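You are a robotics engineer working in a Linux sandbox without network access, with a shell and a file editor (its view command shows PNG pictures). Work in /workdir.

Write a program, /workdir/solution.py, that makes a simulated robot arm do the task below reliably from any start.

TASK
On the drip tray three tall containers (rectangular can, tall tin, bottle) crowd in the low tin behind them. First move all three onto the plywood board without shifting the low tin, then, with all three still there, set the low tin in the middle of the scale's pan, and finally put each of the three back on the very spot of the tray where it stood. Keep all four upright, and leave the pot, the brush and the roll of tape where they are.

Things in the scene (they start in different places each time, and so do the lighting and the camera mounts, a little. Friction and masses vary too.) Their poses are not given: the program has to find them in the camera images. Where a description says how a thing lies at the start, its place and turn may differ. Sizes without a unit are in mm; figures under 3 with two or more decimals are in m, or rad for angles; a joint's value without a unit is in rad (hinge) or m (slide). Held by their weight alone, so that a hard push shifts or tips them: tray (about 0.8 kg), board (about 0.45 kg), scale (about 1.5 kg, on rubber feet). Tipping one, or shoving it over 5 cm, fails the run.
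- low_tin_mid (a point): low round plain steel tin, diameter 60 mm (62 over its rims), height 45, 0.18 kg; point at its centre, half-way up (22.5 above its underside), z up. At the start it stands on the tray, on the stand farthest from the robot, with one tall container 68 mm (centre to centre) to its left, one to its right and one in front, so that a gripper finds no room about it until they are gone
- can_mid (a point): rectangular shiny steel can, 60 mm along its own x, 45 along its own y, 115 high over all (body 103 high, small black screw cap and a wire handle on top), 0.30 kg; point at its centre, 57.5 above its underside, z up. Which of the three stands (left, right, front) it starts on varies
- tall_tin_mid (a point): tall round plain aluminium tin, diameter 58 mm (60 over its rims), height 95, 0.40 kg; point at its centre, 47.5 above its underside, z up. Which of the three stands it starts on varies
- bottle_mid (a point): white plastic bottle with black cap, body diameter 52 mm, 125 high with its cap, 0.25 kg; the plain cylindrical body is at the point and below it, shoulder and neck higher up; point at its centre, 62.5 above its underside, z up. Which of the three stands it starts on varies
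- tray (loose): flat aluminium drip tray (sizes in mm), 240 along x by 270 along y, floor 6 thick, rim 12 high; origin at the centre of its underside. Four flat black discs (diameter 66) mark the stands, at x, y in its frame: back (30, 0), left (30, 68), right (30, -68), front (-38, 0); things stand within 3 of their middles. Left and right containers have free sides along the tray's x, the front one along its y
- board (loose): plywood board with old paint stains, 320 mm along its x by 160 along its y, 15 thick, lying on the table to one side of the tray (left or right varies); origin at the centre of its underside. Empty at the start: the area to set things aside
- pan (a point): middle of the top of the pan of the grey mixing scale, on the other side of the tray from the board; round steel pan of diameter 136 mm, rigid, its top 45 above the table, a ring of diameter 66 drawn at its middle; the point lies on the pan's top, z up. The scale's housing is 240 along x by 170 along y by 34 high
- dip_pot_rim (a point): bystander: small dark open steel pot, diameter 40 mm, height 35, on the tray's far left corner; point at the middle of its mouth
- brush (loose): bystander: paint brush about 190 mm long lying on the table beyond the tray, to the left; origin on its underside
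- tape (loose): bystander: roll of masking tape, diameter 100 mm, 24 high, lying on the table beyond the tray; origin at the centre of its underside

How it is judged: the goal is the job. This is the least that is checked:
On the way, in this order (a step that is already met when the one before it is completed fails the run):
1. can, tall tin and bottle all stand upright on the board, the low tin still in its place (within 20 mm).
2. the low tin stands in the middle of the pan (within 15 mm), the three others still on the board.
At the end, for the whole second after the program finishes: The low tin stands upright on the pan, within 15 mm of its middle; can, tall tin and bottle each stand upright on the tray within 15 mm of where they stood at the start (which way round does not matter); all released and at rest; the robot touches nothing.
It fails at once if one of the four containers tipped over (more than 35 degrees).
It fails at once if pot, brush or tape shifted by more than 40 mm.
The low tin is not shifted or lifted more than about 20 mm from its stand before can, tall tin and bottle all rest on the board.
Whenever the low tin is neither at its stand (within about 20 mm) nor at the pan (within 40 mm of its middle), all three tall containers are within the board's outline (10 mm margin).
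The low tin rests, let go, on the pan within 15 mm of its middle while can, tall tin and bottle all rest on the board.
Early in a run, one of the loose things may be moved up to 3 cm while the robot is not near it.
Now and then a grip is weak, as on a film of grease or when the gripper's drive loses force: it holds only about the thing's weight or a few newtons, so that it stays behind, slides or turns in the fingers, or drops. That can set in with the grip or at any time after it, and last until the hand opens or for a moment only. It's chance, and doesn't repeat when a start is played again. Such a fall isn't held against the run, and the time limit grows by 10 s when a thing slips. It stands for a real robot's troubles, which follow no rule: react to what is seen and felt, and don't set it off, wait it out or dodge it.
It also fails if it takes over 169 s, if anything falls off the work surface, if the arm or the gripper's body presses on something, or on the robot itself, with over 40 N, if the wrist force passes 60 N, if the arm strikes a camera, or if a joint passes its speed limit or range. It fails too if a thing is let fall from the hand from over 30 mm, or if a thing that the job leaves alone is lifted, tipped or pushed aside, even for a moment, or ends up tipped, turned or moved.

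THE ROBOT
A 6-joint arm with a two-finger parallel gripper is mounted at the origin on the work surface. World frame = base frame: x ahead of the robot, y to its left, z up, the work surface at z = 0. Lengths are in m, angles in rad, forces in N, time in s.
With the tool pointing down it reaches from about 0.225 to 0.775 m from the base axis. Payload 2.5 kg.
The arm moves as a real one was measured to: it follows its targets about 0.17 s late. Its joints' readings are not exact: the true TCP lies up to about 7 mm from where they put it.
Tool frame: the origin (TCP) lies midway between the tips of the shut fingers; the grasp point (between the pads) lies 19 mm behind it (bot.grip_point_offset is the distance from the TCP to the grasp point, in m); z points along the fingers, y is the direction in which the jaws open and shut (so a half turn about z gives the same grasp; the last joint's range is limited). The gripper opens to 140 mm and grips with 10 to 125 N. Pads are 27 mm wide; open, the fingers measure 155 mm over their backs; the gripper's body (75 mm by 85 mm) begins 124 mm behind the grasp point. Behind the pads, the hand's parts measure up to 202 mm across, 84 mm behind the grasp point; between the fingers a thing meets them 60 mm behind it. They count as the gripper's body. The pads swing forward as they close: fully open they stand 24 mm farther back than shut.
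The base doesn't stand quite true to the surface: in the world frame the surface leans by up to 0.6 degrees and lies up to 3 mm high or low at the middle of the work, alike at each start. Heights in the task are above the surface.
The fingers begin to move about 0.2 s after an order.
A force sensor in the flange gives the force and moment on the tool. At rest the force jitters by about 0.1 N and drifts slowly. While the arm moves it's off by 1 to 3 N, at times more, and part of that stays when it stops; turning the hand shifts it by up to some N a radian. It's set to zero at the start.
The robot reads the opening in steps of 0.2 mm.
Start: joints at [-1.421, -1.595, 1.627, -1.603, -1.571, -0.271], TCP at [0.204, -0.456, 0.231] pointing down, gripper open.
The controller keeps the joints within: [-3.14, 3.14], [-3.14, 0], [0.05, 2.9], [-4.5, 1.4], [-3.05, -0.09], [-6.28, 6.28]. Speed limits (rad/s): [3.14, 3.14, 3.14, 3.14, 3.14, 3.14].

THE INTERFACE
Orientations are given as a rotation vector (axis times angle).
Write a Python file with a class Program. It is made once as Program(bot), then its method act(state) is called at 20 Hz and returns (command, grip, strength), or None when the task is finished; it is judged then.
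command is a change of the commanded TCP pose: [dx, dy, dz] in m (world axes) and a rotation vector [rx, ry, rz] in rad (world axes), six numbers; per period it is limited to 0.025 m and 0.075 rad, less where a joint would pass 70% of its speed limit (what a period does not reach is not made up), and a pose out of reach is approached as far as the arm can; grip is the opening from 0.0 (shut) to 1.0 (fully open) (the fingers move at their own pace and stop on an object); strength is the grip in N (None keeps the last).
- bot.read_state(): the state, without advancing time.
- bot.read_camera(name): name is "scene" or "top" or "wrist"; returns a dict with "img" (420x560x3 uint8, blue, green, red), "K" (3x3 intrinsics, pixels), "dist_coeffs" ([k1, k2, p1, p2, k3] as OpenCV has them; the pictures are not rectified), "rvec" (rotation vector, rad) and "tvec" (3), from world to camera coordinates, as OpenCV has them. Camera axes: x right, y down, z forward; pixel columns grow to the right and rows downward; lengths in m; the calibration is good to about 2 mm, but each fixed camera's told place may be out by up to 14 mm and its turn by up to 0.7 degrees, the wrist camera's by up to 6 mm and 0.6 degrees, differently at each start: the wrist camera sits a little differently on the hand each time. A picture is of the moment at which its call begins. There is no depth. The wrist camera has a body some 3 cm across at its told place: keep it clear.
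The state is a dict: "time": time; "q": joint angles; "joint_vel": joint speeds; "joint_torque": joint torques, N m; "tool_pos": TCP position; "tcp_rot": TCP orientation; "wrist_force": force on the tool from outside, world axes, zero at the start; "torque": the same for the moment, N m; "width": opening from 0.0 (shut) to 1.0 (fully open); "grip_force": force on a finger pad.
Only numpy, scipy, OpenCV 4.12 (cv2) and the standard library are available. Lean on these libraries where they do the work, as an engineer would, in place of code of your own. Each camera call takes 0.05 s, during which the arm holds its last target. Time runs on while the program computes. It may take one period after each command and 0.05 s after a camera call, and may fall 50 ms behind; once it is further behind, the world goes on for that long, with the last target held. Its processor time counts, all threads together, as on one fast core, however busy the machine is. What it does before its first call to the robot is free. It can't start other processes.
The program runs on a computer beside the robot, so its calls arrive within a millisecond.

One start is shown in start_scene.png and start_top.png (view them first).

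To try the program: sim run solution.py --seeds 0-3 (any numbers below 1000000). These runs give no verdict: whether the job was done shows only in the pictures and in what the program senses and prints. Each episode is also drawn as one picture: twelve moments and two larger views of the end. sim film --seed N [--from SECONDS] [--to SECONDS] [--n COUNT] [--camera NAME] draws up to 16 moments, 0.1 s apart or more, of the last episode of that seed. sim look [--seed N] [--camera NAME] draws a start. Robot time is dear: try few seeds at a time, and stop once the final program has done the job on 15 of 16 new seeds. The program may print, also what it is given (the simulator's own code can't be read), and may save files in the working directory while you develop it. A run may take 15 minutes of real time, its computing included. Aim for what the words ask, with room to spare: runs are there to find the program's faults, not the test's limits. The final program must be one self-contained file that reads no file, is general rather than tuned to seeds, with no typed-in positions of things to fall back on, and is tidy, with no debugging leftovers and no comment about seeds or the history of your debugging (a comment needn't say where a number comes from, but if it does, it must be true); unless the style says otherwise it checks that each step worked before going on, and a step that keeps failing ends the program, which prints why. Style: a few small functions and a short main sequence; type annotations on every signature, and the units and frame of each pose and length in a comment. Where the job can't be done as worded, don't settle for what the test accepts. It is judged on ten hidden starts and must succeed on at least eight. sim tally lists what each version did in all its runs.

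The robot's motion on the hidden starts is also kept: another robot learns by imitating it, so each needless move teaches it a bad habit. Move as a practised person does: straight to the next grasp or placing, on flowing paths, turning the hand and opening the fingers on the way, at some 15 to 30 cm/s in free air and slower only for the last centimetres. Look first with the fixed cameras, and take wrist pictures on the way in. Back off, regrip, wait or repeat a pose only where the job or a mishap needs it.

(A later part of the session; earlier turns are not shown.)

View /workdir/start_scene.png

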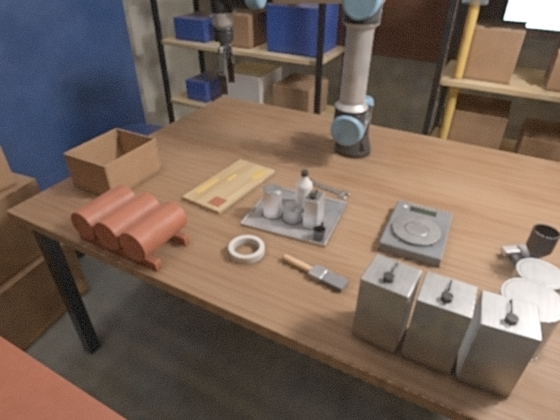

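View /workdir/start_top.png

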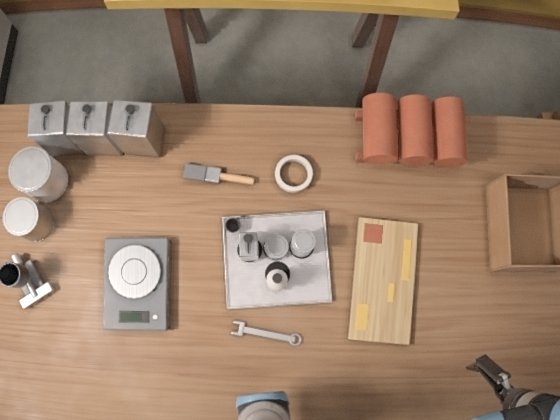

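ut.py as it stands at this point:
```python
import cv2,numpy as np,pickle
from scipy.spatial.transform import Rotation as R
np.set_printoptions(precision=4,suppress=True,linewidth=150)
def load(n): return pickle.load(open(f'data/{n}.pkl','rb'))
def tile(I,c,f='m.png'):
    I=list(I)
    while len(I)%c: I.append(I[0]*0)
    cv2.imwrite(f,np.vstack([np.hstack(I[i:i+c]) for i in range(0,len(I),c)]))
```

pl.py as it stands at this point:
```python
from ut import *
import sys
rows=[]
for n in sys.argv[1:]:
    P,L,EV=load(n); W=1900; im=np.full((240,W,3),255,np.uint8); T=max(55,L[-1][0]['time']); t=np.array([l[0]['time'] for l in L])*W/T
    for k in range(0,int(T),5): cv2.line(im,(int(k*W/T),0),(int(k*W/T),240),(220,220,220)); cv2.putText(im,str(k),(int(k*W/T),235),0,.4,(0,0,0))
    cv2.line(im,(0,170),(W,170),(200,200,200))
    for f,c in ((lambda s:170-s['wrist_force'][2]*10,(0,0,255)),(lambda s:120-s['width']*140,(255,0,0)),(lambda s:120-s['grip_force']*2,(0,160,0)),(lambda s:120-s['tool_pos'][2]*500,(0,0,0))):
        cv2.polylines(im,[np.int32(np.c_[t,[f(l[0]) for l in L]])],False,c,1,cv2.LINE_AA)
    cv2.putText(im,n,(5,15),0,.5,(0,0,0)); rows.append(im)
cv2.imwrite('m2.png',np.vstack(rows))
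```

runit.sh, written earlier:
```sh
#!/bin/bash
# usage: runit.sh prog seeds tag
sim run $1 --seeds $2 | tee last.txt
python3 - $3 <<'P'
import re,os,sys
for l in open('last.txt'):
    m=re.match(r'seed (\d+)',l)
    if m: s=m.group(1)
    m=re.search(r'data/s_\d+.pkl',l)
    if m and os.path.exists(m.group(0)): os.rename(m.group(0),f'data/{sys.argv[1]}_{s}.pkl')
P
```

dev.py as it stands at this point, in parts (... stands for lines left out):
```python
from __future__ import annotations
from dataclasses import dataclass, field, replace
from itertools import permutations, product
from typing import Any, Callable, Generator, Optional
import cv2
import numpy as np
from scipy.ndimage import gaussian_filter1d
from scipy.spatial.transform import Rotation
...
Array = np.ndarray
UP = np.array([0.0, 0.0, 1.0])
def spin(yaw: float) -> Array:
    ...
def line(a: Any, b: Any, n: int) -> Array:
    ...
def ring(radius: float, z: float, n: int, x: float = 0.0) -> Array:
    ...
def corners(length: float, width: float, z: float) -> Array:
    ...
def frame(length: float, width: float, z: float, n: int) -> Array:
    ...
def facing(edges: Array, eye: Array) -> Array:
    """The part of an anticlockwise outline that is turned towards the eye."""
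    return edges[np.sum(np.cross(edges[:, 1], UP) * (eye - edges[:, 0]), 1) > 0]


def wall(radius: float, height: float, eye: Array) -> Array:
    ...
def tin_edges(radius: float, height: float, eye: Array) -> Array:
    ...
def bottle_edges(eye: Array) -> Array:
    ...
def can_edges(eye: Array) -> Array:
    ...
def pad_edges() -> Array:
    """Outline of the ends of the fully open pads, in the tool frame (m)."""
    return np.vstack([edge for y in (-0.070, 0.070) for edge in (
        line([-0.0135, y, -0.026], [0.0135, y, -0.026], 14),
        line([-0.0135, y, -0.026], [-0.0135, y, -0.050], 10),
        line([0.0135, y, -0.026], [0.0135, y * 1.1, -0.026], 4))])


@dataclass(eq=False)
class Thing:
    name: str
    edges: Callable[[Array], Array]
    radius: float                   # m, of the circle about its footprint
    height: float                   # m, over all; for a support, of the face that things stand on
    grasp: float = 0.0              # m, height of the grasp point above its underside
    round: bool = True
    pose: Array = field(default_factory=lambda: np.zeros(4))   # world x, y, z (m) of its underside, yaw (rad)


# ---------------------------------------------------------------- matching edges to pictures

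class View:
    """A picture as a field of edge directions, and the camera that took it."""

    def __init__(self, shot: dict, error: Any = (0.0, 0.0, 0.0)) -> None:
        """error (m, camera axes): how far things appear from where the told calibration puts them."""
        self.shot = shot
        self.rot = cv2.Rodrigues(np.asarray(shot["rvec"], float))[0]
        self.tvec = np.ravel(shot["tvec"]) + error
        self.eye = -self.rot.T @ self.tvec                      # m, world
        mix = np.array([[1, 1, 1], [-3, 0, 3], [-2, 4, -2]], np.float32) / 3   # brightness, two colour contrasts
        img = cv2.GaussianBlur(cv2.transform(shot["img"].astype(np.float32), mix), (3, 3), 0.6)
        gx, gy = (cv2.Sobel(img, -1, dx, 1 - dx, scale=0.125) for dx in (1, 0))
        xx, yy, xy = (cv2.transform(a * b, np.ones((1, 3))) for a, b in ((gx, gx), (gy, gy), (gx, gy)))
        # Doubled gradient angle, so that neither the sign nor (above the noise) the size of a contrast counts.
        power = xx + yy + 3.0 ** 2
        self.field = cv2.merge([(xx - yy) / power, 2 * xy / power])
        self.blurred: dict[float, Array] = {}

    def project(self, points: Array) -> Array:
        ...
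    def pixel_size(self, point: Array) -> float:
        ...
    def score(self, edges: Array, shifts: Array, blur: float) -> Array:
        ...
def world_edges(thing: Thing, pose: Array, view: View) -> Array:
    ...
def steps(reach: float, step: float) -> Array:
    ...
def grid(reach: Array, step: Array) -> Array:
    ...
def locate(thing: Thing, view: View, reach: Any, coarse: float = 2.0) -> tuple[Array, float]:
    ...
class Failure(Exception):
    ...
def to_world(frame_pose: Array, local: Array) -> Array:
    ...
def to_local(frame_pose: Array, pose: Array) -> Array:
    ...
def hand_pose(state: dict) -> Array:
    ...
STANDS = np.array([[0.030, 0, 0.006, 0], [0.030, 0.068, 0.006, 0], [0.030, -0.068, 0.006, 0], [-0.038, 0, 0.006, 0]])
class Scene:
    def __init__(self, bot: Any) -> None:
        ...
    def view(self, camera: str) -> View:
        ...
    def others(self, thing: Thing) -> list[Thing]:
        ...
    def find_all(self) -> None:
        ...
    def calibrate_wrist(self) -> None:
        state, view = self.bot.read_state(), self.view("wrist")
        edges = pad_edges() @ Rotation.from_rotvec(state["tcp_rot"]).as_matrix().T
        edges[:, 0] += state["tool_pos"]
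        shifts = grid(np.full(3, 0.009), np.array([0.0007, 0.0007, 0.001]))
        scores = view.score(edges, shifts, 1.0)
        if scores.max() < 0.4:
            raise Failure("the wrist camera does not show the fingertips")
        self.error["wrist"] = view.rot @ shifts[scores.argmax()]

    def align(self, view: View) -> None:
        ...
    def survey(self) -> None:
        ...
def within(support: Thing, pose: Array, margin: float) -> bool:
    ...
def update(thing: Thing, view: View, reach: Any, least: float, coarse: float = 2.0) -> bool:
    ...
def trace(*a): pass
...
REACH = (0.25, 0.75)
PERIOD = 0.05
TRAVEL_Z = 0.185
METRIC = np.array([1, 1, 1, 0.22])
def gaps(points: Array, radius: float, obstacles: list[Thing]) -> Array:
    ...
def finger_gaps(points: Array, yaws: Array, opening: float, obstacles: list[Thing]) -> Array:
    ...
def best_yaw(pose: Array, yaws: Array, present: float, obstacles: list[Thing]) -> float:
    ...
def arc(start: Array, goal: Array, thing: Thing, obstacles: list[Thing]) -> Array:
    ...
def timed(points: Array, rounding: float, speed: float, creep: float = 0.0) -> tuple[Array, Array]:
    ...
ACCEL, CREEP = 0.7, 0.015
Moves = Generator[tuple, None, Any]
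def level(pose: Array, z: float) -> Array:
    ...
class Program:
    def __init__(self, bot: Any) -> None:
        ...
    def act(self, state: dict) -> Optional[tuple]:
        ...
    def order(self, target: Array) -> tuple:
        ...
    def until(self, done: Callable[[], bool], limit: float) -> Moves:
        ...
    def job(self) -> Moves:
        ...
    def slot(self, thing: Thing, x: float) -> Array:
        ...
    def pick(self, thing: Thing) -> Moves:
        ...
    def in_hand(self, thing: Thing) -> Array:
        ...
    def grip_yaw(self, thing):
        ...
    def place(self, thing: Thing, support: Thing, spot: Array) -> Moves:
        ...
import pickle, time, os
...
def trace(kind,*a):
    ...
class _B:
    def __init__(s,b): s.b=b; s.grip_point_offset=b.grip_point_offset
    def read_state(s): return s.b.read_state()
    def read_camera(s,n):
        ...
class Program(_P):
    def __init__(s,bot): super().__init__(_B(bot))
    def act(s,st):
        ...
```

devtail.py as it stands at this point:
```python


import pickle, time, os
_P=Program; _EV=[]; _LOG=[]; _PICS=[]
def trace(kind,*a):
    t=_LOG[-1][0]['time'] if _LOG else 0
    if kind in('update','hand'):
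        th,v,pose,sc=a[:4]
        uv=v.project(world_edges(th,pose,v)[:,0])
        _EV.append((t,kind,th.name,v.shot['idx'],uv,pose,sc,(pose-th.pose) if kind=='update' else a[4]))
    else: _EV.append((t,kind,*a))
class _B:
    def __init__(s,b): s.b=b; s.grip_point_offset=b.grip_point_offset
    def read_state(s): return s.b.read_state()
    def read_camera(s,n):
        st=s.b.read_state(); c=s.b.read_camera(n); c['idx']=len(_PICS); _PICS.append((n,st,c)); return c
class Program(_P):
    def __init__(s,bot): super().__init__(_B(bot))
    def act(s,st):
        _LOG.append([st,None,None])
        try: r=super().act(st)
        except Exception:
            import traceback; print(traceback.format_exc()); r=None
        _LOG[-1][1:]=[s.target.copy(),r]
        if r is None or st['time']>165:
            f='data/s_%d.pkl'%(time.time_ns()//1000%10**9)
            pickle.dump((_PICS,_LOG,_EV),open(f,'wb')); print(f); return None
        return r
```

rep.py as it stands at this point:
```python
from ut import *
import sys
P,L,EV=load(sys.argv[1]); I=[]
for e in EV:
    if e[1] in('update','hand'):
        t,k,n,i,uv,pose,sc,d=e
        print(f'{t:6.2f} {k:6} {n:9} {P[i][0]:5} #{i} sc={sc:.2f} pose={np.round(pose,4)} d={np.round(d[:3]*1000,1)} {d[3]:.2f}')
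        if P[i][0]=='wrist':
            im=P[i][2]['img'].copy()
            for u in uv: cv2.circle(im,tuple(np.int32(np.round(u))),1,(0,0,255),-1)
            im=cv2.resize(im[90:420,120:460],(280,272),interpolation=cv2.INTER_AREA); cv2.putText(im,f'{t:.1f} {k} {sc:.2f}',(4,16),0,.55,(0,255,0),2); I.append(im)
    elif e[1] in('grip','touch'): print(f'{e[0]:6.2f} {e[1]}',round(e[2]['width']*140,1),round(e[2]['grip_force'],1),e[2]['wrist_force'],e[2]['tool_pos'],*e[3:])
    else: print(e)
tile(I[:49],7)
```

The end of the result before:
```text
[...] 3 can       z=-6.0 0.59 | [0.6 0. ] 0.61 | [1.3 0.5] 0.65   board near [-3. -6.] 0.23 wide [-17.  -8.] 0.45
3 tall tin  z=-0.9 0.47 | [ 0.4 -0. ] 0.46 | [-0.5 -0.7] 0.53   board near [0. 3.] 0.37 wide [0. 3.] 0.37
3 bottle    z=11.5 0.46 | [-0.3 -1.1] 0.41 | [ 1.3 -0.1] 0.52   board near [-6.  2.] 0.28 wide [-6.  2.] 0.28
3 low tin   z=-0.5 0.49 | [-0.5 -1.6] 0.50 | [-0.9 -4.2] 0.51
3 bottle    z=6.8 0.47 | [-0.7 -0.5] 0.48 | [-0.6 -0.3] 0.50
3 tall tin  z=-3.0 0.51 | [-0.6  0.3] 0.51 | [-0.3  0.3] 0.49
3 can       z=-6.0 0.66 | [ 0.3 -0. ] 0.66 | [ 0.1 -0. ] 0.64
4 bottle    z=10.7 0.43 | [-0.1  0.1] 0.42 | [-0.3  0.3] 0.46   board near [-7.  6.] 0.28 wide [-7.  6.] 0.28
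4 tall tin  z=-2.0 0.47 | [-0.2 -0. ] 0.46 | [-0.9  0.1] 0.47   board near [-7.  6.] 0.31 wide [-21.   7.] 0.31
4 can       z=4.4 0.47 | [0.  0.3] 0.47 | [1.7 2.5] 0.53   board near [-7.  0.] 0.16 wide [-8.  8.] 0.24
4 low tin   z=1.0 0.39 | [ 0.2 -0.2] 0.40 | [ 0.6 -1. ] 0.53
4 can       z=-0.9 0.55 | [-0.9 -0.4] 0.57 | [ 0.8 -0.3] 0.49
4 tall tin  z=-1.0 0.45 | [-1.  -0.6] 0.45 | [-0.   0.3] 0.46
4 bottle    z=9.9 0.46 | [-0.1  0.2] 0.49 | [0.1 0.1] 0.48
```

```bash
cd /workdir; cat > solution.py <<'E'
"""Set three tall containers aside on the board, put the low tin on the scale, and put the three back.

Things are found by matching models of their edges to the pictures: first from the top camera, then from the
wrist camera on the way in. Lengths are in m, angles in rad, forces in N, times in s. A pose is
[x, y, z, yaw], in the world frame unless another is named: for a thing, of the centre of its underside; for
the hand, which always points down, of the TCP and the tool's x axis.
"""
from dataclasses import dataclass, field, replace
from itertools import permutations
from typing import Any, Callable, Generator, Optional

import cv2
import numpy as np
from scipy.ndimage import gaussian_filter1d
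from scipy.spatial.transform import Rotation

cv2.setNumThreads(1)
Array = np.ndarray
Moves = Generator[tuple, None, Any]     # yields one order to the robot per period

UP = np.array([0.0, 0.0, 1.0])
PERIOD = 0.05                           # s
REACH = (0.25, 0.75)                    # m from the base axis
YAW_RANGE = (-4.0, 0.9)                 # rad, world, of the hand
TRAVEL_Z = 0.185                        # m, world: the empty hand passes over everything at this TCP height
CARRY_GAP = 0.022                       # m between a carried thing and the higher of its two supports
SPEED, CREEP = 0.27, 0.012              # m/s, in free air and just before touching down
ACCEL = 0.7                             # m/s^2
METRIC = np.array([1, 1, 1, 0.22])      # along a path, a turn of 1 rad counts as 0.22 m
FULL_OPENING, OPENING = 0.140, 0.092    # m between the pads: at most, and about a container
STRENGTH = 25.0                         # N
TRIES = 5                               # per transfer
# Poses in the tray's frame: the back, left, right and front stands, and the pot's corner.
STANDS = np.array([[0.030, 0, 0.006, 0], [0.030, 0.068, 0.006, 0], [0.030, -0.068, 0.006, 0], [-0.038, 0, 0.006, 0]])
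POT_CORNER = np.array([0.090, 0.106, 0.006, 0])
# Length and width (m); the middle of the scale's housing (m) in the pan's frame.
TRAY, BOARD, HOUSING = (0.240, 0.270), (0.320, 0.160), (0.240, 0.170)
HOUSING_MIDDLE = np.array([-0.035, 0, 0, 0])


class Mishap(Exception):
    """A step went wrong and can be tried again."""


class Failure(Exception):
    """The job cannot go on."""


# ------------------------------------------------------------------------------------------------ poses

def spin(yaw: float) -> Array:
    """Matrix of a turn about z."""
    return cv2.Rodrigues(UP * yaw)[0]


def to_world(base: Array, local: Array) -> Array:
    """World poses of poses given in the frame at the world pose `base`."""
    return base + np.concatenate([local[..., :3] @ spin(base[3]).T, local[..., 3:]], -1)


def to_local(base: Array, pose: Array) -> Array:
    """World poses, in the frame at the world pose `base`."""
    return np.concatenate([(pose - base)[..., :3] @ spin(base[3]), (pose - base)[..., 3:]], -1)


def at_height(pose: Array, z: float) -> Array:
    return np.r_[pose[:2], z, pose[3]]


def apart(a: Array, b: Array) -> Array:
    """Level distance (m) between poses."""
    return np.linalg.norm(a[..., :2] - b[..., :2], axis=-1)


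def inside(size: tuple, base: Array, poses: Array, margin: float = 0.0) -> Array:
    """Whether world poses lie, by a margin (m), in a rectangle of this size (m) about the world pose `base`."""
    return np.all(np.abs(to_local(base, poses)[..., :2]) < np.array(size) / 2 - margin, -1)


def steps(reach: float, step: float) -> Array:
    """Even offsets from -reach to reach, at most `step` apart."""
    return np.linspace(-reach, reach, 2 * int(np.ceil(reach / step)) + 1)


def grid(reach: Any, step: Any) -> Array:
    """Every combination of such offsets along several axes."""
    return np.stack(np.meshgrid(*map(steps, reach, step)), -1).reshape(-1, len(reach))


def hand_pose(state: dict, near_yaw: float) -> Array:
    """World pose of the hand as the joints read, with its yaw unwrapped to lie about near_yaw."""
    x_axis = Rotation.from_rotvec(state["tcp_rot"]).as_matrix()[:, 0]
    return np.r_[state["tool_pos"], np.unwrap([near_yaw, np.arctan2(x_axis[1], x_axis[0])])[1]]


# ------------------------------------------------------------------------------------------ edge models
# Edges are an (n, 2, 3) array of points (m) and their unit tangents, in the thing's own frame.
# `eye` is the camera's place (m) in that frame.

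def line(a: Any, b: Any, n: int) -> Array:
    a, b = np.array(a, float), np.array(b, float)
    points = a + np.outer((np.arange(n) + 0.5) / n, b - a)
    return np.stack([points, np.tile((b - a) / np.linalg.norm(b - a), (n, 1))], 1)


def ring(radius: float, z: float, n: int, x: float = 0.0) -> Array:
    angle = np.linspace(0, 2 * np.pi, n, endpoint=False)
    outward = np.c_[np.cos(angle), np.sin(angle), np.zeros(n)]
    return np.stack([radius * outward + [x, 0, z], np.cross(UP, outward)], 1)


def rectangle(size: tuple, z: float, n: int, x: float = 0.0) -> Array:
    corners = np.array([[1, 1, 0], [-1, 1, 0], [-1, -1, 0], [1, -1, 0]]) * [*size, 0] / 2 + [x, 0, z]
    return np.vstack([line(corners[i - 1], corners[i], n) for i in range(4)])


def facing(outline: Array, eye: Array) -> Array:
    """The part of an anticlockwise outline that is turned towards the eye."""
    return outline[np.sum(np.cross(outline[:, 1], UP) * (eye - outline[:, 0]), 1) > 0]


def cylinder_wall(radius: float, height: float, eye: Array) -> Array:
    """The foot and the two flanks, with more samples the longer the flanks look."""
    parts, away = [facing(ring(radius, 0, 24), eye)], np.hypot(*eye[:2])
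    n = min(int(600 * height * away / eye[2]), 8)
    if away > radius and n > 0:
        for angle in np.arctan2(eye[1], eye[0]) + np.array([1, -1]) * np.arccos(radius / away):
            foot = radius * spin(angle)[:, 0]
            parts.append(line(foot, foot + UP * height, n))
    return np.vstack(parts)


def tin_edges(radius: float, height: float, eye: Array) -> Array:
    return np.vstack([ring(radius, height, 40), ring(radius - 0.006, height, 24), cylinder_wall(radius, height, eye)])


def bottle_edges(eye: Array) -> Array:
    return np.vstack([ring(0.0117, 0.125, 32), ring(0.026, 0.083, 32), cylinder_wall(0.026, 0.083, eye)])


def can_edges(eye: Array) -> Array:
    return np.vstack([rectangle((0.059, 0.0435), 0.103, 12), ring(0.0108, 0.114, 24, x=0.015),
                      facing(rectangle((0.060, 0.045), 0, 4), eye)])


def pad_edges() -> Array:
    """The ends of the fully open pads, in the tool frame."""
    x, z = 0.0135, -0.026
    return np.vstack([edge for y in (-FULL_OPENING / 2, FULL_OPENING / 2) for edge in (
        line([-x, y, z], [x, y, z], 14), line([-x, y, z], [-x, y, 2 * z], 10), line([x, y, z], [x, 1.1 * y, z], 4))])


@dataclass(eq=False)
class Thing:
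    name: str
    edges: Callable[[Array], Array]     # from the eye's place to the edges it sees
    radius: float                       # m, of the circle about its footprint
    height: float                       # m above its underside: its top, or the face that things stand on
    grasp: float = 0.0                  # m above its underside: where the grasp point goes
    weight: float = 0.0                 # N
    is_round: bool = True
    pose: Array = field(default_factory=lambda: np.zeros(4))


# ----------------------------------------------------------------------------------------------- vision

class View:
    """A picture as a field of edge directions, and the camera that took it."""

    def __init__(self, shot: dict, error: Array) -> None:
        """error (m, camera axes): how far things appear from where the told calibration puts them."""
        self.rot, self.tvec = cv2.Rodrigues(np.asarray(shot["rvec"], float))[0], np.ravel(shot["tvec"]) + error
        self.eye = -self.rot.T @ self.tvec      # m, world
        self.k, self.k1 = np.asarray(shot["K"], np.float32), np.float32(shot["dist_coeffs"][0])
        mix = np.array([[1, 1, 1], [-3, 0, 3], [-2, 4, -2]], np.float32) / 3    # brightness, two colour contrasts
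        img = cv2.GaussianBlur(cv2.transform(shot["img"].astype(np.float32), mix), (3, 3), 0.6)
        gx, gy = (cv2.Sobel(img, -1, dx, 1 - dx, scale=0.125) for dx in (1, 0))
        xx, yy, xy = (cv2.transform(a * b, np.ones((1, 3))) for a, b in ((gx, gx), (gy, gy), (gx, gy)))
        # The doubled gradient angle: neither the sign of a contrast counts nor, above the noise, its size.
        power = xx + yy + 3.0 ** 2
        self.fields = {0.0: cv2.merge([(xx - yy) / power, 2 * xy / power])}     # by blur (pixels)

    def pixels(self, points: Array, shifts: Array) -> tuple[Array, Array]:
        """Columns and rows, one line per shift, of world points (m) moved by world shifts (m).
        Unlike cv2.projectPoints, this is quick enough for a million points."""
        p, d = np.float32(points @ self.rot.T + self.tvec), np.float32(shifts @ self.rot.T)
        x, y, z = (d[:, i, None] + p[:, i] for i in range(3))
        x, y = x / z, y / z
        gain = 1 + self.k1 * np.minimum(x * x + y * y, 1)
        return self.k[0, 0] * gain * x + self.k[0, 2], self.k[1, 1] * gain * y + self.k[1, 2]

    def pixel(self, points: Array) -> Array:
        """(column, row) of world points (m)."""
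        return np.vstack(self.pixels(np.atleast_2d(points), np.zeros((1, 3)))).T

    def score(self, edges: Array, shifts: Array, blur: float) -> Array:
        """Agreement (-1 to 1) of the picture with world edges moved by each world shift (m)."""
        if blur not in self.fields:
            self.fields[blur] = cv2.GaussianBlur(self.fields[0.0], (0, 0), blur)
        along = self.pixel(edges[:, 0] + 0.001 * edges[:, 1]) - self.pixel(edges[:, 0])
        angle = 2 * np.arctan2(along[:, 0], -along[:, 1])
        seen = cv2.remap(self.fields[blur], *self.pixels(edges[:, 0], shifts), cv2.INTER_LINEAR)
        return seen.reshape(len(shifts), -1) @ np.c_[np.cos(angle), np.sin(angle)].ravel() / len(edges)


def world_edges(thing: Thing, pose: Array, view: View) -> Array:
    """The edges (world frame) that a thing at a world pose shows to a camera."""
    edges = thing.edges((view.eye - pose[:3]) @ spin(pose[3])) @ spin(pose[3]).T
    edges[:, 0] += pose[:3]
    return edges


def locate(thing: Thing, guess: Array, view: View, reach: tuple, coarse: float = 1.5) -> tuple[Array, float]:
    """The best world pose within reach (x, y, z, yaw) of a guess, and its score.
    The search starts in steps of `coarse` pixels and ends in fractions of a pixel."""
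    depth = np.linalg.norm(guess[:3] + UP * thing.height - view.eye)
    per_pixel = depth / view.k[0, 0] * np.array([1, 1, 3, 1 / thing.radius])
    pose, span = guess, np.array(reach) * [1, 1, 1, not thing.is_round]
    for size in (coarse, coarse / 2, 0.35):
        shifts, turns = grid(span[:3], size * per_pixel[:3]), steps(span[3], size * per_pixel[3])
        shifts = shifts[np.abs(pose[2] + shifts[:, 2] - guess[2]) <= reach[2] + 1e-6]
        scores = np.array([view.score(world_edges(thing, pose + [0, 0, 0, turn], view), shifts, max(0.7 * size, 1.0))
                           for turn in turns])
        i, j = np.unravel_index(scores.argmax(), scores.shape)
        pose, span = pose + np.r_[shifts[j], turns[i]], np.minimum(span, size * per_pixel)
    return pose, float(scores.max())


def refind(thing: Thing, view: View, reach: tuple, least: float = 0.28, coarse: float = 1.5) -> bool:
    """Correct a thing's place and yaw, if the picture shows it within reach with at least this score."""
    pose, score = locate(thing, thing.pose, view, reach, coarse)
    if score >= least:
        thing.pose = at_height(pose, thing.pose[2])
    return score >= least


class Scene:
    """The things, where they are believed to be, and the cameras' errors."""

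    def __init__(self, bot: Any) -> None:
        self.bot = bot
        self.tray = Thing("tray", lambda eye: rectangle(TRAY, 0.012, 16), 0.18, 0.006, is_round=False)
        self.board = Thing("board", lambda eye: rectangle(BOARD, 0.015, 16), 0.18, 0.015, is_round=False)
        self.pan = Thing("pan", lambda eye: np.vstack([ring(0.068, 0.045, 40), ring(0.033, 0.045, 24)]), 0.068, 0.045)
        self.housing = Thing("housing", lambda eye: rectangle(HOUSING, 0.034, 16, HOUSING_MIDDLE[0]), 0.18, 0.034,
                             is_round=False)
        self.pot = Thing("pot", lambda eye: ring(0.020, 0.035, 24), 0.020, 0.035)
        self.low = Thing("low tin", lambda eye: tin_edges(0.031, 0.045, eye), 0.031, 0.045, 0.029, 1.8)
        self.tall = [Thing("can", can_edges, 0.0375, 0.115, 0.072, 2.9, is_round=False),
                     Thing("tall tin", lambda eye: tin_edges(0.030, 0.095, eye), 0.030, 0.095, 0.062, 3.9),
                     Thing("bottle", bottle_edges, 0.026, 0.125, 0.072, 2.5)]
        self.error = {"top": np.zeros(3), "wrist": np.zeros(3)}     # m, camera axes
        self.top_rot = np.eye(3)                                    # from world to the top camera's axes
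        self.aligned = False

    def view(self, camera: str) -> View:
        return View(self.bot.read_camera(camera), self.error[camera])

    def others(self, thing: Optional[Thing]) -> list[Thing]:
        """Everything that stands about, except this thing."""
        return [other for other in (*self.tall, self.low, self.pot) if other is not thing]

    def surface(self, poses: Array) -> Array:
        """World height (m) of the support under world poses."""
        under = [apart(poses, self.pan.pose) < self.pan.radius,
                 inside(HOUSING, to_world(self.pan.pose, HOUSING_MIDDLE), poses),
                 inside(BOARD, self.board.pose, poses), inside(TRAY, self.tray.pose, poses)]
        return np.select(under, [support.height for support in (self.pan, self.housing, self.board, self.tray)], 0.0)

    def calibrate_wrist(self) -> None:
        """Measure how the wrist camera sits on the hand from where it sees the open fingertips."""
        state, view = self.bot.read_state(), self.view("wrist")
        edges = pad_edges() @ Rotation.from_rotvec(state["tcp_rot"]).as_matrix().T
        edges[:, 0] += state["tool_pos"]
        shifts = grid((0.009, 0.009, 0.009), (0.0007, 0.0007, 0.001))
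        scores = view.score(edges, shifts, 1.0)
        if scores.max() < 0.35:
            raise Failure("the wrist camera does not show the fingertips")
        self.error["wrist"] = view.rot @ shifts[scores.argmax()]

    def find_supports(self, view: View) -> None:
        """Search the whole of the table in front of the robot for the tray, the board and the scale."""
        self.top_rot = view.rot
        for support in (self.tray, self.board, self.pan):
            support.pose = np.array([np.mean(REACH), 0, 0, 0])
            if not refind(support, view, (np.ptp(REACH) / 2, 0.55, 0, 0.5), 0.45, 4):
                raise Failure(f"the top camera does not show the {support.name}")
        self.pan.pose[3] = locate(self.housing, self.pan.pose, view, (0.004, 0.004, 0, 0.6))[0][3]

    def find_containers(self, view: View) -> None:
        """Find what stands on the tray, and order the tall three from the board's side to the scale's."""
        stands = to_world(self.tray.pose, STANDS)
        self.low.pose, self.pot.pose = stands[0], to_world(self.tray.pose, POT_CORNER)
        for thing in (self.low, self.pot):
            refind(thing, view, (0.012, 0.012, 0, 0))
        fits = {(thing, k): locate(thing, stands[k], view, (0.048, 0.048, 0, 0.35))
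                for thing in self.tall for k in (1, 2, 3)}
        best = max(permutations(self.tall), key=lambda order: sum(fits[t, k][1] for k, t in enumerate(order, 1)))
        for k, thing in enumerate(best, 1):
            thing.pose = fits[thing, k][0]
        left, right, front = best
        self.tall = [left, front, right] if to_local(self.tray.pose, self.board.pose)[1] > 0 else [right, front, left]

    def align(self, wrist: View) -> None:
        """Bring the top camera, and all it has found, into line with where the wrist camera sees the tray."""
        pose, score = locate(self.tray, self.tray.pose, wrist, (0.04, 0.04, 0, 0.02), 4)
        if score > 0.35:
            shift = (pose - self.tray.pose) * [1, 1, 0, 0]
            for thing in (self.tray, self.board, self.pan, *self.others(None)):
                thing.pose = thing.pose + shift
            self.error["top"] -= self.top_rot @ shift[:3]
            self.aligned = True

    def survey(self, hand: Array) -> None:
        """Follow any support that has been moved, except the one that the hand hides from the top camera."""
        view = self.view("top")
        for support in (self.tray, self.board, self.pan):
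            if apart(support.pose, hand) > 0.17:
                unmoved = locate(support, support.pose, view, (0.002, 0.002, 0, 0.005))[1]
                pose, score = locate(support, support.pose, view, (0.036, 0.036, 0, 0.1), 3)
                if score > max(0.45, unmoved + 0.15):
                    self.move_support(support, pose, view)

    def move_support(self, support: Thing, pose: Array, view: View) -> None:
        """Give a support a new world pose; what stands on it goes along if the picture agrees."""
        for thing in self.others(None):
            if thing.pose[2] == support.height:
                places = (thing.pose, to_world(pose, to_local(support.pose, thing.pose)))
                thing.pose = max(places, key=lambda place: locate(thing, place, view, (0.005, 0.005, 0, 0))[1])
        support.pose = pose

    def search(self, thing: Thing) -> bool:
        """Look widely with the wrist camera for a thing standing upright near where it was lost."""
        view = self.view("wrist")
        fits = [locate(thing, at_height(thing.pose, z), view, (0.06, 0.06, 0.005, 0.4), 2) for z in (0.007, 0.040)]
        for pose, score in sorted(fits, key=lambda fit: -fit[1]):
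            on_surface = abs(self.surface(pose) - pose[2]) < 0.016
            if score > 0.33 and on_surface and gaps(pose, thing.radius, self.others(thing)) > -0.02:
                thing.pose = at_height(pose, self.surface(pose))
                return True
        return False


# --------------------------------------------------------------------------------------------- planning

def gaps(poses: Array, radius: float, obstacles: list[Thing]) -> Array:
    """Least level gap (m) between the obstacles and a disc of this radius (m) at each world pose."""
    return np.min([apart(poses, other.pose) - other.radius for other in obstacles], 0) - radius


def finger_gaps(hands: Array, opening: float, obstacles: list[Thing]) -> Array:
    """Least level gap (m) between the obstacles and the fingers, at each world pose of the hand."""
    finger = np.stack([-np.sin(hands[..., 3]), np.cos(hands[..., 3])], -1) * (opening / 2 + 0.008)
    return np.minimum(*(gaps(hands[..., :2] + side * finger, 0.016, obstacles) for side in (1, -1)))


def turned_clear(hand: Array, step: float, present_yaw: float, obstacles: list[Thing]) -> Array:
    """The hand's world pose, turned by the multiple of `step` that leaves the fingers room with least turning."""
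    hands = hand + np.outer(np.arange(-int(7 / step), int(7 / step) + 1) * step, [0, 0, 0, 1])
    hands = hands[(hands[:, 3] > YAW_RANGE[0]) & (hands[:, 3] < YAW_RANGE[1])]
    lack = np.maximum(0.022 - finger_gaps(hands, OPENING, [o for o in obstacles if o.grasp]), 0)
    return hands[np.argmin(np.abs(hands[:, 3] - present_yaw) + 200 * lack)]


def free_slot(scene: Scene, thing: Thing, x: float) -> Array:
    """The pose, in the board's frame, nearest to x (m) on its centre line that is free and in reach."""
    slots = grid((0.11, 0.03, 0, 0), (0.005, 0.005, 1, 1)) + [0, 0, scene.board.height, 0]
    poses = to_world(scene.board.pose, slots)
    crowded = np.maximum(0.028 - gaps(poses, thing.radius, scene.others(thing)), 0)
    too_far = np.maximum(np.hypot(poses[:, 0], poses[:, 1]) - REACH[1], 0)
    return slots[np.argmin(np.hypot(slots[:, 0] - x, 1.5 * slots[:, 1]) + 10 * (crowded + too_far))]


def flat_spot(scene: Scene, thing: Thing, near: Array) -> Array:
    """The world pose nearest to `near` at which a thing can stand level and free."""
    poses = near + grid((0.1, 0.1, 0, 0), (0.004, 0.004, 1, 1))
    rim = np.c_[ring(thing.radius + 0.007, 0, 12)[:, 0], np.zeros(12)]
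    flat = np.ptp(scene.surface(poses[:, None] + rim), axis=1) == 0
    free = gaps(poses, thing.radius, scene.others(thing)) > 0.003
    pose = poses[np.argmin(apart(poses, near) + ~(flat & free))]
    return at_height(pose, scene.surface(pose))


def arc(start: Array, goal: Array, thing: Thing, obstacles: list[Thing]) -> Array:
    """World poses of the hand along the shortest Bezier curve that takes a held thing clear of the obstacles."""
    t, span = np.linspace(0, 1, 31)[:, None], goal - start
    arms = np.array([np.r_[share * (spin(turn) @ span[:3]), span[3] / 3]
                     for share in (0.3, 0.55) for turn in np.radians(steps(100, 25))])
    paths = ((1 - t) ** 3 * start + 3 * (1 - t) ** 2 * t * (start + arms)[:, None, None]
             + 3 * (1 - t) * t ** 2 * (goal - arms)[None, :, None] + t ** 3 * goal).reshape(-1, len(t), 4)
    tall = [other for other in obstacles if other.height > 0.06]
    room = np.minimum(gaps(paths, thing.radius, obstacles), finger_gaps(paths, 0.06, tall))
    squeeze = np.maximum(0.025 - room[:, 1:], 0) / 0.008
    return paths[np.argmin(np.sum(apart(paths[:, 1:], paths[:, :-1]) * (1 + squeeze ** 2), 1))]


def distance_along(path: Array) -> Array:
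    return np.r_[0, np.cumsum(np.linalg.norm(np.diff(path, axis=0) * METRIC, axis=1) + 1e-9)]


def resample(path: Array, known: Array, wanted: Array) -> Array:
    return np.stack([np.interp(wanted, known, column) for column in path.T], 1)


def trajectory(corners: Array, rounding: float, speed: float) -> tuple[Array, Array]:
    """World poses, one per period, through corners rounded over some `rounding` m; and the way left (m) at each."""
    s, spacing = distance_along(corners), 0.001
    path = resample(corners, s, np.linspace(0, s[-1], int(s[-1] / spacing) + 3))
    pad = int(4 * rounding / spacing) + 1
    padded = np.pad(path, ((pad, pad), (0, 0)), "reflect", reflect_type="odd")      # keeps the ends in place
    path = gaussian_filter1d(padded, rounding / spacing, axis=0)[pad:-pad]
    s = distance_along(path)
    bend = np.linalg.norm(np.gradient(np.gradient(path[:, :3], s, axis=0), s, axis=0), axis=1)
    limit = np.minimum(speed ** 2, ACCEL / (bend + 1e-6))       # (m/s)^2
    limit[[0, -1]] = 0
    v = np.sqrt(np.min(limit + 2 * ACCEL * np.abs(s[:, None] - s), 1))
    t = np.r_[0, np.cumsum(2 * np.diff(s) / (v[1:] + v[:-1]))]
    ticks = np.linspace(0, t[-1], int(t[-1] / PERIOD) + 2)[1:]
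    return resample(path, t, ticks), s[-1] - np.interp(ticks, t, s)


# -------------------------------------------------------------------------------------- arm and gripper

class Arm:
    """Turns world poses of the hand into orders."""

    def __init__(self, state: dict) -> None:
        self.state = state
        self.target = hand_pose(state, np.mean(YAW_RANGE))      # world pose last ordered
        self.opening = FULL_OPENING                             # m, last ordered
        self.forces = [0.0]                                     # N, upward on the tool, one per period

    def sense(self, state: dict) -> None:
        self.state = state
        self.forces.append(state["wrist_force"][2])

    def pose(self) -> Array:
        return hand_pose(self.state, self.target[3])

    def width(self) -> float:
        """The gap between the pads (m)."""
        return self.state["width"] * FULL_OPENING

    def order(self, pose: Array) -> tuple:
        """The order that moves the target towards a world pose, by no more than the arm takes in a period."""
        step = pose - self.target
        step /= max(1.0, np.linalg.norm(step * METRIC) / 0.016)
        self.target = self.target + step
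        return np.r_[step[:3], 0, 0, step[3]], self.opening / FULL_OPENING, STRENGTH

    def hold(self, pose: Array, done: Callable[[], bool], timeout: float) -> Moves:
        """Keep to a world pose until done; returns whether that came in time."""
        end = self.state["time"] + timeout
        while not done() and self.state["time"] < end:
            yield self.order(pose)
        return done()

    def settle(self, pose: Array) -> Moves:
        yield from self.hold(pose, lambda: np.abs(np.r_[self.pose() - pose, self.target - pose]).max() < 0.002, 1.0)

    def follow(self, corners: Any, rounding: float, speed: float = SPEED,
               aim: Optional[Callable[[float], Array]] = None) -> Moves:
        """Flow through world poses. aim(way left in m) is asked each period for the latest idea of the last one."""
        corners, shift = np.array([self.target, *corners]), np.zeros(4)
        for pose, left in zip(*trajectory(corners, rounding, speed)):
            if aim:
                shift += 0.3 * (aim(left) - corners[-1] - shift)
            yield self.order(pose + shift)


class Hold:
    """Watches a thing in the fingers, by the pads, by its weight and by where the wrist camera sees its top."""

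    def __init__(self, arm: Arm, scene: Scene, thing: Thing, unloaded: float) -> None:
        """unloaded (N): the upward force that the empty hand read."""
        self.arm, self.scene, self.thing, self.unloaded = arm, scene, thing, unloaded
        self.top = replace(thing, edges=lambda eye: thing.edges(UP))
        self.offset = (thing.pose - arm.target) * [0, 0, 1, 1]      # the thing's world pose less the hand's
        self.width, self.start_z = arm.width(), arm.target[2]       # m
        self.slide = 0.0                                            # m that it has moved in the fingers
        self.lifted, self.looked_at = False, arm.state["time"]
        self.first_sight, _ = self.sight()

    def sight(self) -> tuple[Array, float]:
        """The pixel at which the middle of the thing's top shows, and the score of that match."""
        hand, self.view = hand_pose(self.scene.bot.read_state(), self.arm.target[3]), self.scene.view("wrist")
        pose, score = locate(self.top, hand + self.offset, self.view, (0.011, 0.011, 0.012, 0), 2)
        return self.view.pixel(pose[:3] + UP * self.thing.height), score

    def load(self, periods: int = 1) -> float:
        """Upward force (N) of the thing on the hand: less its weight while it hangs, above zero when pressed down."""
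        return float(np.mean(self.arm.forces[-periods:])) - self.unloaded

    def between_pads(self) -> bool:
        return self.arm.width() > self.width - 0.02

    def look(self, allowed: float) -> None:
        """Raise a Mishap if the thing has slid or turned in the fingers by more than allowed (m)."""
        sight, score = self.sight()
        self.looked_at = self.arm.state["time"]
        self.slide = 0.0013 * float(np.linalg.norm(sight - self.first_sight))   # a pixel is some 1.3 mm of sliding
        if self.slide > allowed or score < 0.2:
            raise Mishap("it slipped in the fingers")

    def watch(self) -> None:
        """Each period of a carry: feel the grip, and look after lift-off, now and then, and when the weight goes."""
        if self.arm.width() < self.width - 0.004 or self.arm.state["grip_force"] < STRENGTH / 4:
            raise Mishap("the grip gave way")
        since_look = self.arm.state["time"] - self.looked_at
        if not self.lifted:
            self.lifted = self.arm.pose()[2] > self.start_z + 0.011
            if self.lifted:
                self.look(0.007)
        elif since_look > 0.9 or (since_look > 0.15 and self.load(2) > -0.3 * self.thing.weight):
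            self.look(0.013)


# ---------------------------------------------------------------------------------------------- the job

class Program:
    def __init__(self, bot: Any) -> None:
        self.grip_point_offset = bot.grip_point_offset      # m from the TCP back to the grasp point
        self.scene, self.arm = Scene(bot), Arm(bot.read_state())
        self.homes: dict[Thing, Array] = {}                 # where each thing stood, in the tray's frame
        self.moves = self.job()

    def act(self, state: dict) -> Optional[tuple]:
        self.arm.sense(state)
        try:
            return next(self.moves, None)
        except Failure as why:
            print(f"Stopped: {why}.")
            return None

    def job(self) -> Moves:
        scene = self.scene
        scene.calibrate_wrist()
        top = scene.view("top")
        scene.find_supports(top)
        scene.find_containers(top)
        for thing, x in zip(scene.tall, (0.09, 0.0, -0.09)):    # m along the board
            yield from self.transfer(thing, scene.board, lambda: free_slot(scene, thing, x))
        yield from self.transfer(scene.low, scene.pan, lambda: np.array([0, 0, scene.pan.height, 0]))
        for thing in reversed(scene.tall):
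            yield from self.transfer(thing, scene.tray, lambda: self.homes[thing])
        yield from self.rise()
        print("Done.")

    def transfer(self, thing: Thing, support: Thing, choose_spot: Callable[[], Array]) -> Moves:
        """Put a thing at a pose in a support's frame, and try again until it is seen standing there."""
        for _ in range(TRIES):
            hold = None
            try:
                yield from self.reach(thing)
                hold = yield from self.grasp(thing)
                spot = choose_spot()
                yield from self.carry(hold, support, spot)
            except Mishap as why:
                print(f"{self.arm.state['time']:.1f} s, {thing.name}: {why}.")
                yield from self.break_off(hold)
            yield from self.release(thing, hold)
            if hold and self.arrived(thing, support, spot):
                return
        raise Failure(f"the {thing.name} was not on the {support.name} after {TRIES} tries")

    def arrived(self, thing: Thing, support: Thing, spot: Array) -> bool:
        miss = apart(thing.pose, to_world(support.pose, spot))
        if support is self.scene.board:
            return bool(miss < 0.045 and inside(BOARD, support.pose, thing.pose, 0.03))
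        return bool(miss < 0.008)

    def reach(self, thing: Thing) -> Moves:
        """Bring the open fingers about a thing, correcting the aim from wrist pictures on the way in."""
        arm, scene = self.arm, self.scene
        goal = turned_clear(thing.pose + [0, 0, thing.grasp - self.grip_point_offset, 0],
                            0.05 if thing.is_round else np.pi / 2, arm.target[3], scene.others(thing))
        if apart(goal, arm.target) < 0.012 and arm.target[2] < thing.pose[2] + thing.height:
            yield from arm.follow([goal], 0.005, 0.1)       # the fingers are still about it
            return
        grip, descent, unloaded = goal - thing.pose, TRAVEL_Z - goal[2], np.median(arm.forces[-3:])
        looks = [descent + 0.07] * (not scene.aligned) + [descent - 0.02, thing.height - thing.grasp + 0.01]   # m left
        seen = []

        def aim(left: float) -> Array:
            if left < descent + 0.2:
                arm.opening = OPENING
            if looks and left < looks[0]:
                looks.pop(0)
                view = scene.view("wrist")
                if not scene.aligned:
                    scene.align(view)
                if left < descent:
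                    seen.append(refind(thing, view, (0.014, 0.014, 0.006, 0.1)))
            if not looks and not any(seen):
                raise Mishap("it is not where it was expected")
            if left < descent and arm.forces[-1] > unloaded + 10:
                raise Mishap("the fingers met something")
            return thing.pose + grip

        over = [at_height(arm.target, max(TRAVEL_Z, arm.target[2])), at_height(goal, TRAVEL_Z)]
        yield from arm.follow([*over, goal], 0.03, aim=aim)

    def grasp(self, thing: Thing) -> Moves:
        """Close the fingers, looking over the table meanwhile; returns the Hold."""
        arm, scene = self.arm, self.scene
        self.homes.setdefault(thing, to_local(scene.tray.pose, thing.pose))
        pose, arm.opening = np.r_[thing.pose[:2], arm.target[2:]], 0.0
        yield arm.order(pose)
        scene.survey(pose)
        yield from arm.hold(pose, lambda: arm.width() < OPENING - 0.015, 0.6)
        unloaded = np.median(arm.forces[-5:])
        firm = yield from arm.hold(pose, lambda: arm.state["grip_force"] > 0.8 * STRENGTH, 0.8)
        if not firm or not 0.040 < arm.width() < 0.066:
            raise Mishap("the fingers did not close firmly on it")
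        return Hold(arm, scene, thing, unloaded)

    def carry(self, hold: Hold, support: Thing, spot: Array) -> Moves:
        """Take the held thing low, and around the others, to a pose in a support's frame and touch it down."""
        arm, scene, thing = self.arm, self.scene, hold.thing
        planned, obstacles = to_world(support.pose, spot), scene.others(thing)
        keep_yaw = support is scene.tray and not thing.is_round
        goal = turned_clear(planned - hold.offset, np.pi if keep_yaw else 0.05, arm.target[3], obstacles)
        z = max(goal[2], arm.target[2]) + CARRY_GAP
        landing = goal + [0, 0, 0.004, 0]
        last_looks = [0.08]     # m left

        def aim(left: float) -> Array:
            if last_looks and hold.lifted and left < last_looks[0]:
                last_looks.pop()
                hold.look(0.013)
                if support is scene.pan:
                    refind(support, hold.view, (0.02, 0.02, 0, 0))
            if left > 0.02:
                hold.watch()
            if hold.lifted and hold.load() > 12:
                raise Mishap("it met something")
            return landing + to_world(support.pose, spot) - planned + [0, 0, hold.slide * (hold.slide > 0.004), 0]

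        across = arc(at_height(arm.target, z), at_height(goal, z), thing, obstacles)
        yield from arm.follow([*across, landing], 0.012, 0.25, aim)
        yield from self.touch_down(hold, np.r_[to_world(support.pose, spot)[:2], goal[2:]], CREEP)

    def touch_down(self, hold: Hold, pose: Array, speed: float) -> Moves:
        """Lower the hand at a speed (m/s) until the support pushes back, which is expected at this world pose."""
        arm = self.arm
        while hold.load() < 1.5 and arm.target[2] > pose[2] - 0.009:
            yield arm.order(at_height(pose, arm.target[2] - speed * PERIOD))

    def break_off(self, hold: Optional[Hold]) -> Moves:
        """Stop, and stand whatever is still between the pads on the nearest level spot."""
        arm = self.arm
        yield from arm.settle(arm.pose())
        if hold and hold.between_pads():
            pose = flat_spot(self.scene, hold.thing, arm.target + hold.offset) - hold.offset
            yield from arm.follow([at_height(pose, max(pose[2], arm.target[2]))], 0.005, 0.08)
            yield from self.touch_down(hold, pose, 2 * CREEP)

    def release(self, thing: Thing, hold: Optional[Hold]) -> Moves:
        """Open the fingers and see where the thing stands; if it is not between them, look from above."""
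        arm, scene = self.arm, self.scene
        pose, arm.opening = at_height(arm.target, arm.pose()[2]), OPENING
        if hold:
            thing.pose = at_height(pose + hold.offset, scene.surface(pose))
        yield arm.order(pose)
        scene.survey(pose)
        if not (yield from arm.hold(pose, lambda: arm.width() > OPENING - 0.015, 2.0)):
            raise Failure("the fingers do not open")
        arm.target = arm.pose()     # forget whatever the arm has not made up
        if not refind(thing, scene.view("wrist"), (0.014, 0.014, 0.006, 0.15), coarse=2):
            yield from self.rise()
            if not scene.search(thing):
                raise Failure(f"the {thing.name} is not to be seen standing upright")

    def rise(self) -> Moves:
        pose = at_height(self.arm.target, TRAVEL_Z)
        yield from self.arm.follow([pose], 0.005)
        yield from self.arm.settle(pose)
E
cat > devtail.py <<'E'


import pickle, time, os, sys as _sys
_P=Program; _EV=[]; _LOG=[]; _PICS=[]; _loc=locate; _INJ=None
def locate(th,guess,v,reach,coarse=1.5):
    pose,sc=_loc(th,guess,v,reach,coarse)
    t=_LOG[-1][0]['time'] if _LOG else 0
    f=_sys._getframe(1); who=f.f_code.co_name
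    if who=='refind': who=f.f_back.f_code.co_name
    _EV.append((t,who,th.name,len(_PICS)-1,v.pixel(world_edges(th,pose,v)[:,0]),pose,sc,pose-guess))
    return pose,sc
class _B:
    def __init__(s,b): s.b=b; s.grip_point_offset=b.grip_point_offset
    def read_state(s): return s.b.read_state()
    def read_camera(s,n):
        st=s.b.read_state(); c=s.b.read_camera(n); _PICS.append((n,st,c)); return c
class Program(_P):
    def __init__(s,bot): super().__init__(_B(bot))
    def job(s):
        yield from super().job()
        if s.arm.target[2]>.18:
            a=s.arm; p=np.array([.3,-.4,.23,a.target[3]]); yield from a.follow([p],.01); yield from a.settle(p); s.scene.view('top')
    def act(s,st):
        _LOG.append([st,None,None])
        try: r=super().act(st)
        except Exception:
            import traceback; print(traceback.format_exc()); r=None
        if r and _INJ: r=_INJ(s,st,r)
        _LOG[-1][1:]=[s.arm.target.copy(),r]
        if r is None or st['time']>165:
            f='data/s_%d.pkl'%(time.time_ns()//1000%10**9)
            pickle.dump((_PICS,_LOG,_EV),open(f,'wb')); print(f); return None
        return r
E
cat > rep.py <<'E'
from ut import *
import sys
P,L,EV=load(sys.argv[1]); I=[]; a,b=map(float,sys.argv[2:4]) if len(sys.argv)>2 else (0,999)
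for e in EV:
    t,k,n,i,uv,pose,sc,d=e
    if not a<=t<=b or k in('survey','<dictcomp>','find_containers'): continue
    print(f'{t:6.2f} {k:9} {n:9} {P[i][0]:5} sc={sc:.2f} pose={np.round(pose,3)} d={np.round(d[:3]*1000,1)} {d[3]:.2f}')
    if P[i][0]=='wrist':
        im=P[i][2]['img'].copy()
        for u in uv: cv2.circle(im,tuple(np.int32(np.round(u))),1,(0,0,255),-1)
        im=cv2.resize(im[60:400,120:460],(280,280),interpolation=cv2.INTER_AREA); cv2.putText(im,f'{t:.1f} {k} {sc:.2f}',(4,16),0,.55,(0,255,0),2); I.append(im)
tile(I[:42],7)
E
cat > chk.py <<'E'
# independent end check from the first and last top pictures
from ut import *
import sys, solution as S
I=[]
for n in sys.argv[1:]:
    P,L,EV=load(n); tops=[p[2] for p in P if p[0]=='top']; a,b=(S.View(x,np.zeros(3)) for x in (tops[0],tops[-1]))
    sc=S.Scene(None); sc.find_supports(a); sc.find_containers(a); o=n
    for t in sc.tall+[sc.pot,sc.tray]:
        p,s=S.locate(t,t.pose,b,(.012,.012,0,.1)); o+=f' | {t.name} {S.apart(p,t.pose)*1000:.1f}'
    pan,_=S.locate(S.replace(sc.pan,edges=lambda e:S.ring(.068,.045,40)),sc.pan.pose,b,(.035,.035,0,0)); p,s=S.locate(S.replace(sc.low,edges=lambda e:sc.low.edges(S.UP)),S.at_height(pan,.045),b,(.015,.015,0,0)); o+=f' | low {S.apart(p,pan)*1000:.1f}'
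    m={}
    for e in EV: m[e[1]]=min(m.get(e[1],1),e[6])
    print(o,' min',{k:round(m[k],2) for k in ('align','aim','sight','release') if k in m})
    for v,x,c in((a,tops[0],sc.tray.pose),(b,tops[-1],sc.tray.pose),(b,tops[-1],pan)):
        u=np.int32(v.pixel(c[:3]+[0,0,.05])[0]); I.append(cv2.resize(x['img'][u[1]-50:u[1]+50,u[0]-50:u[0]+50],(300,300),interpolation=cv2.INTER_CUBIC))
tile(I,6,'m3.png')
E
python3 - <<'E'
from ut import *
import solution as S
for s in range(8):
    P,L=load(f'sc_{s}'); v=S.View(P[0][2],np.zeros(3)); sc=S.Scene(None); sc.find_supports(v); sc.find_containers(v)
    p,q=S.locate(sc.housing,sc.pan.pose,v,(.015,.015,0,.05)); print([t.name for t in sc.tall],S.to_local(sc.pan.pose,p),q,S.to_local(sc.tray.pose,sc.pot.pose))
E
cat solution.py devtail.py > dev.py; ./runit.sh dev.py 5-8 b | grep -v drawn; python3 chk.py b_{5,6,7,8}; python3 pl.py b_{5,6,7,8}
```

```text
['tall tin', 'can', 'bottle'] [0.0047 0.003  0.     0.    ] 0.8871369361877441 [0.0872 0.1048 0.006  0.    ]
['bottle', 'tall tin', 'can'] [0.0056 0.0017 0.     0.    ] 0.8447730541229248 [0.0904 0.1046 0.006  0.    ]
['bottle', 'tall tin', 'can'] [0.0063 0.0021 0.     0.    ] 0.8519254922866821 [0.0919 0.1087 0.006  0.    ]
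['can', 'tall tin', 'bottle'] [0.006  0.0017 0.     0.    ] 0.8845748901367188 [0.0888 0.1101 0.006  0.    ]
['bottle', 'tall tin', 'can'] [0.0046 0.0012 0.     0.    ] 0.8168481588363647 [0.0895 0.1052 0.006  0.    ]
['tall tin', 'can', 'bottle'] [0.0062 0.0019 0.     0.    ] 0.8433325290679932 [0.0887 0.1059 0.006  0.    ]
['can', 'tall tin', 'bottle'] [0.0031 0.0001 0.     0.    ] 0.8509671688079834 [0.09  0.106 0.006 0.   ]
['tall tin', 'bottle', 'can'] [ 0.0063 -0.0008  0.      0.    ] 0.8138567209243774 [0.0928 0.108  0.006  0.    ]
seed 5: ran (52.19 s, 0.44 s of it while the program computed)
  peaks (forces smoothed over 0.04 s; joint_speed as a share of its limit): {'wrist_N': 14.61, 'joint_speed': 0.37}
  printed:
    Done.
    data/s_374819679.pkl
seed 6: ran (53.21 s, 0.46 s of it while the program computed)
  peaks (forces smoothed over 0.04 s; joint_speed as a share of its limit): {'wrist_N': 13.77, 'joint_speed': 0.35}
  printed:
    Done.
    data/s_376298122.pkl
seed 7: ran (54.23 s, 0.38 s of it while the program computed)
  peaks (forces smoothed over 0.04 s; joint_speed as a share of its limit): {'wrist_N': 10.41, 'joint_speed': 0.35}
  printed:
    Done.
    data/s_377228296.pkl
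seed 8: ran (53.9 s, 0.35 s of it while the program computed)
  peaks (forces smoothed over 0.04 s; joint_speed as a share of its limit): {'wrist_N': 16.92, 'joint_speed': 0.35}
  printed:
    22.5 s, low tin: it is not where it was expected.
    Done.
    data/s_394281827.pkl
4 run
b_5 | tall tin 4.2 | can 0.8 | bottle 2.5 | pot 0.0 | tray 0.0 | low 1.4  min {'align': 0.74, 'aim': 0.52, 'sight': 0.38, 'release': 0.5}
b_6 | can 3.8 | tall tin 1.4 | bottle 1.7 | pot 0.0 | tray 0.7 | low 0.9  min {'align': 0.75, 'aim': 0.49, 'sight': 0.41, 'release': 0.51}
b_7 | tall tin 3.8 | bottle 7.0 | can 2.5 | pot 0.0 | tray 0.9 | low 9.6  min {'align': 0.65, 'aim': 0.17, 'sight': 0.38, 'release': 0.45}
b_8 | can 4.7 | bottle 0.8 | tall tin 0.6 | pot 0.6 | tray 1.3 | low 2.5  min {'align': 0.75, 'aim': 0.28, 'sight': 0.32, 'release': 0.29}
```

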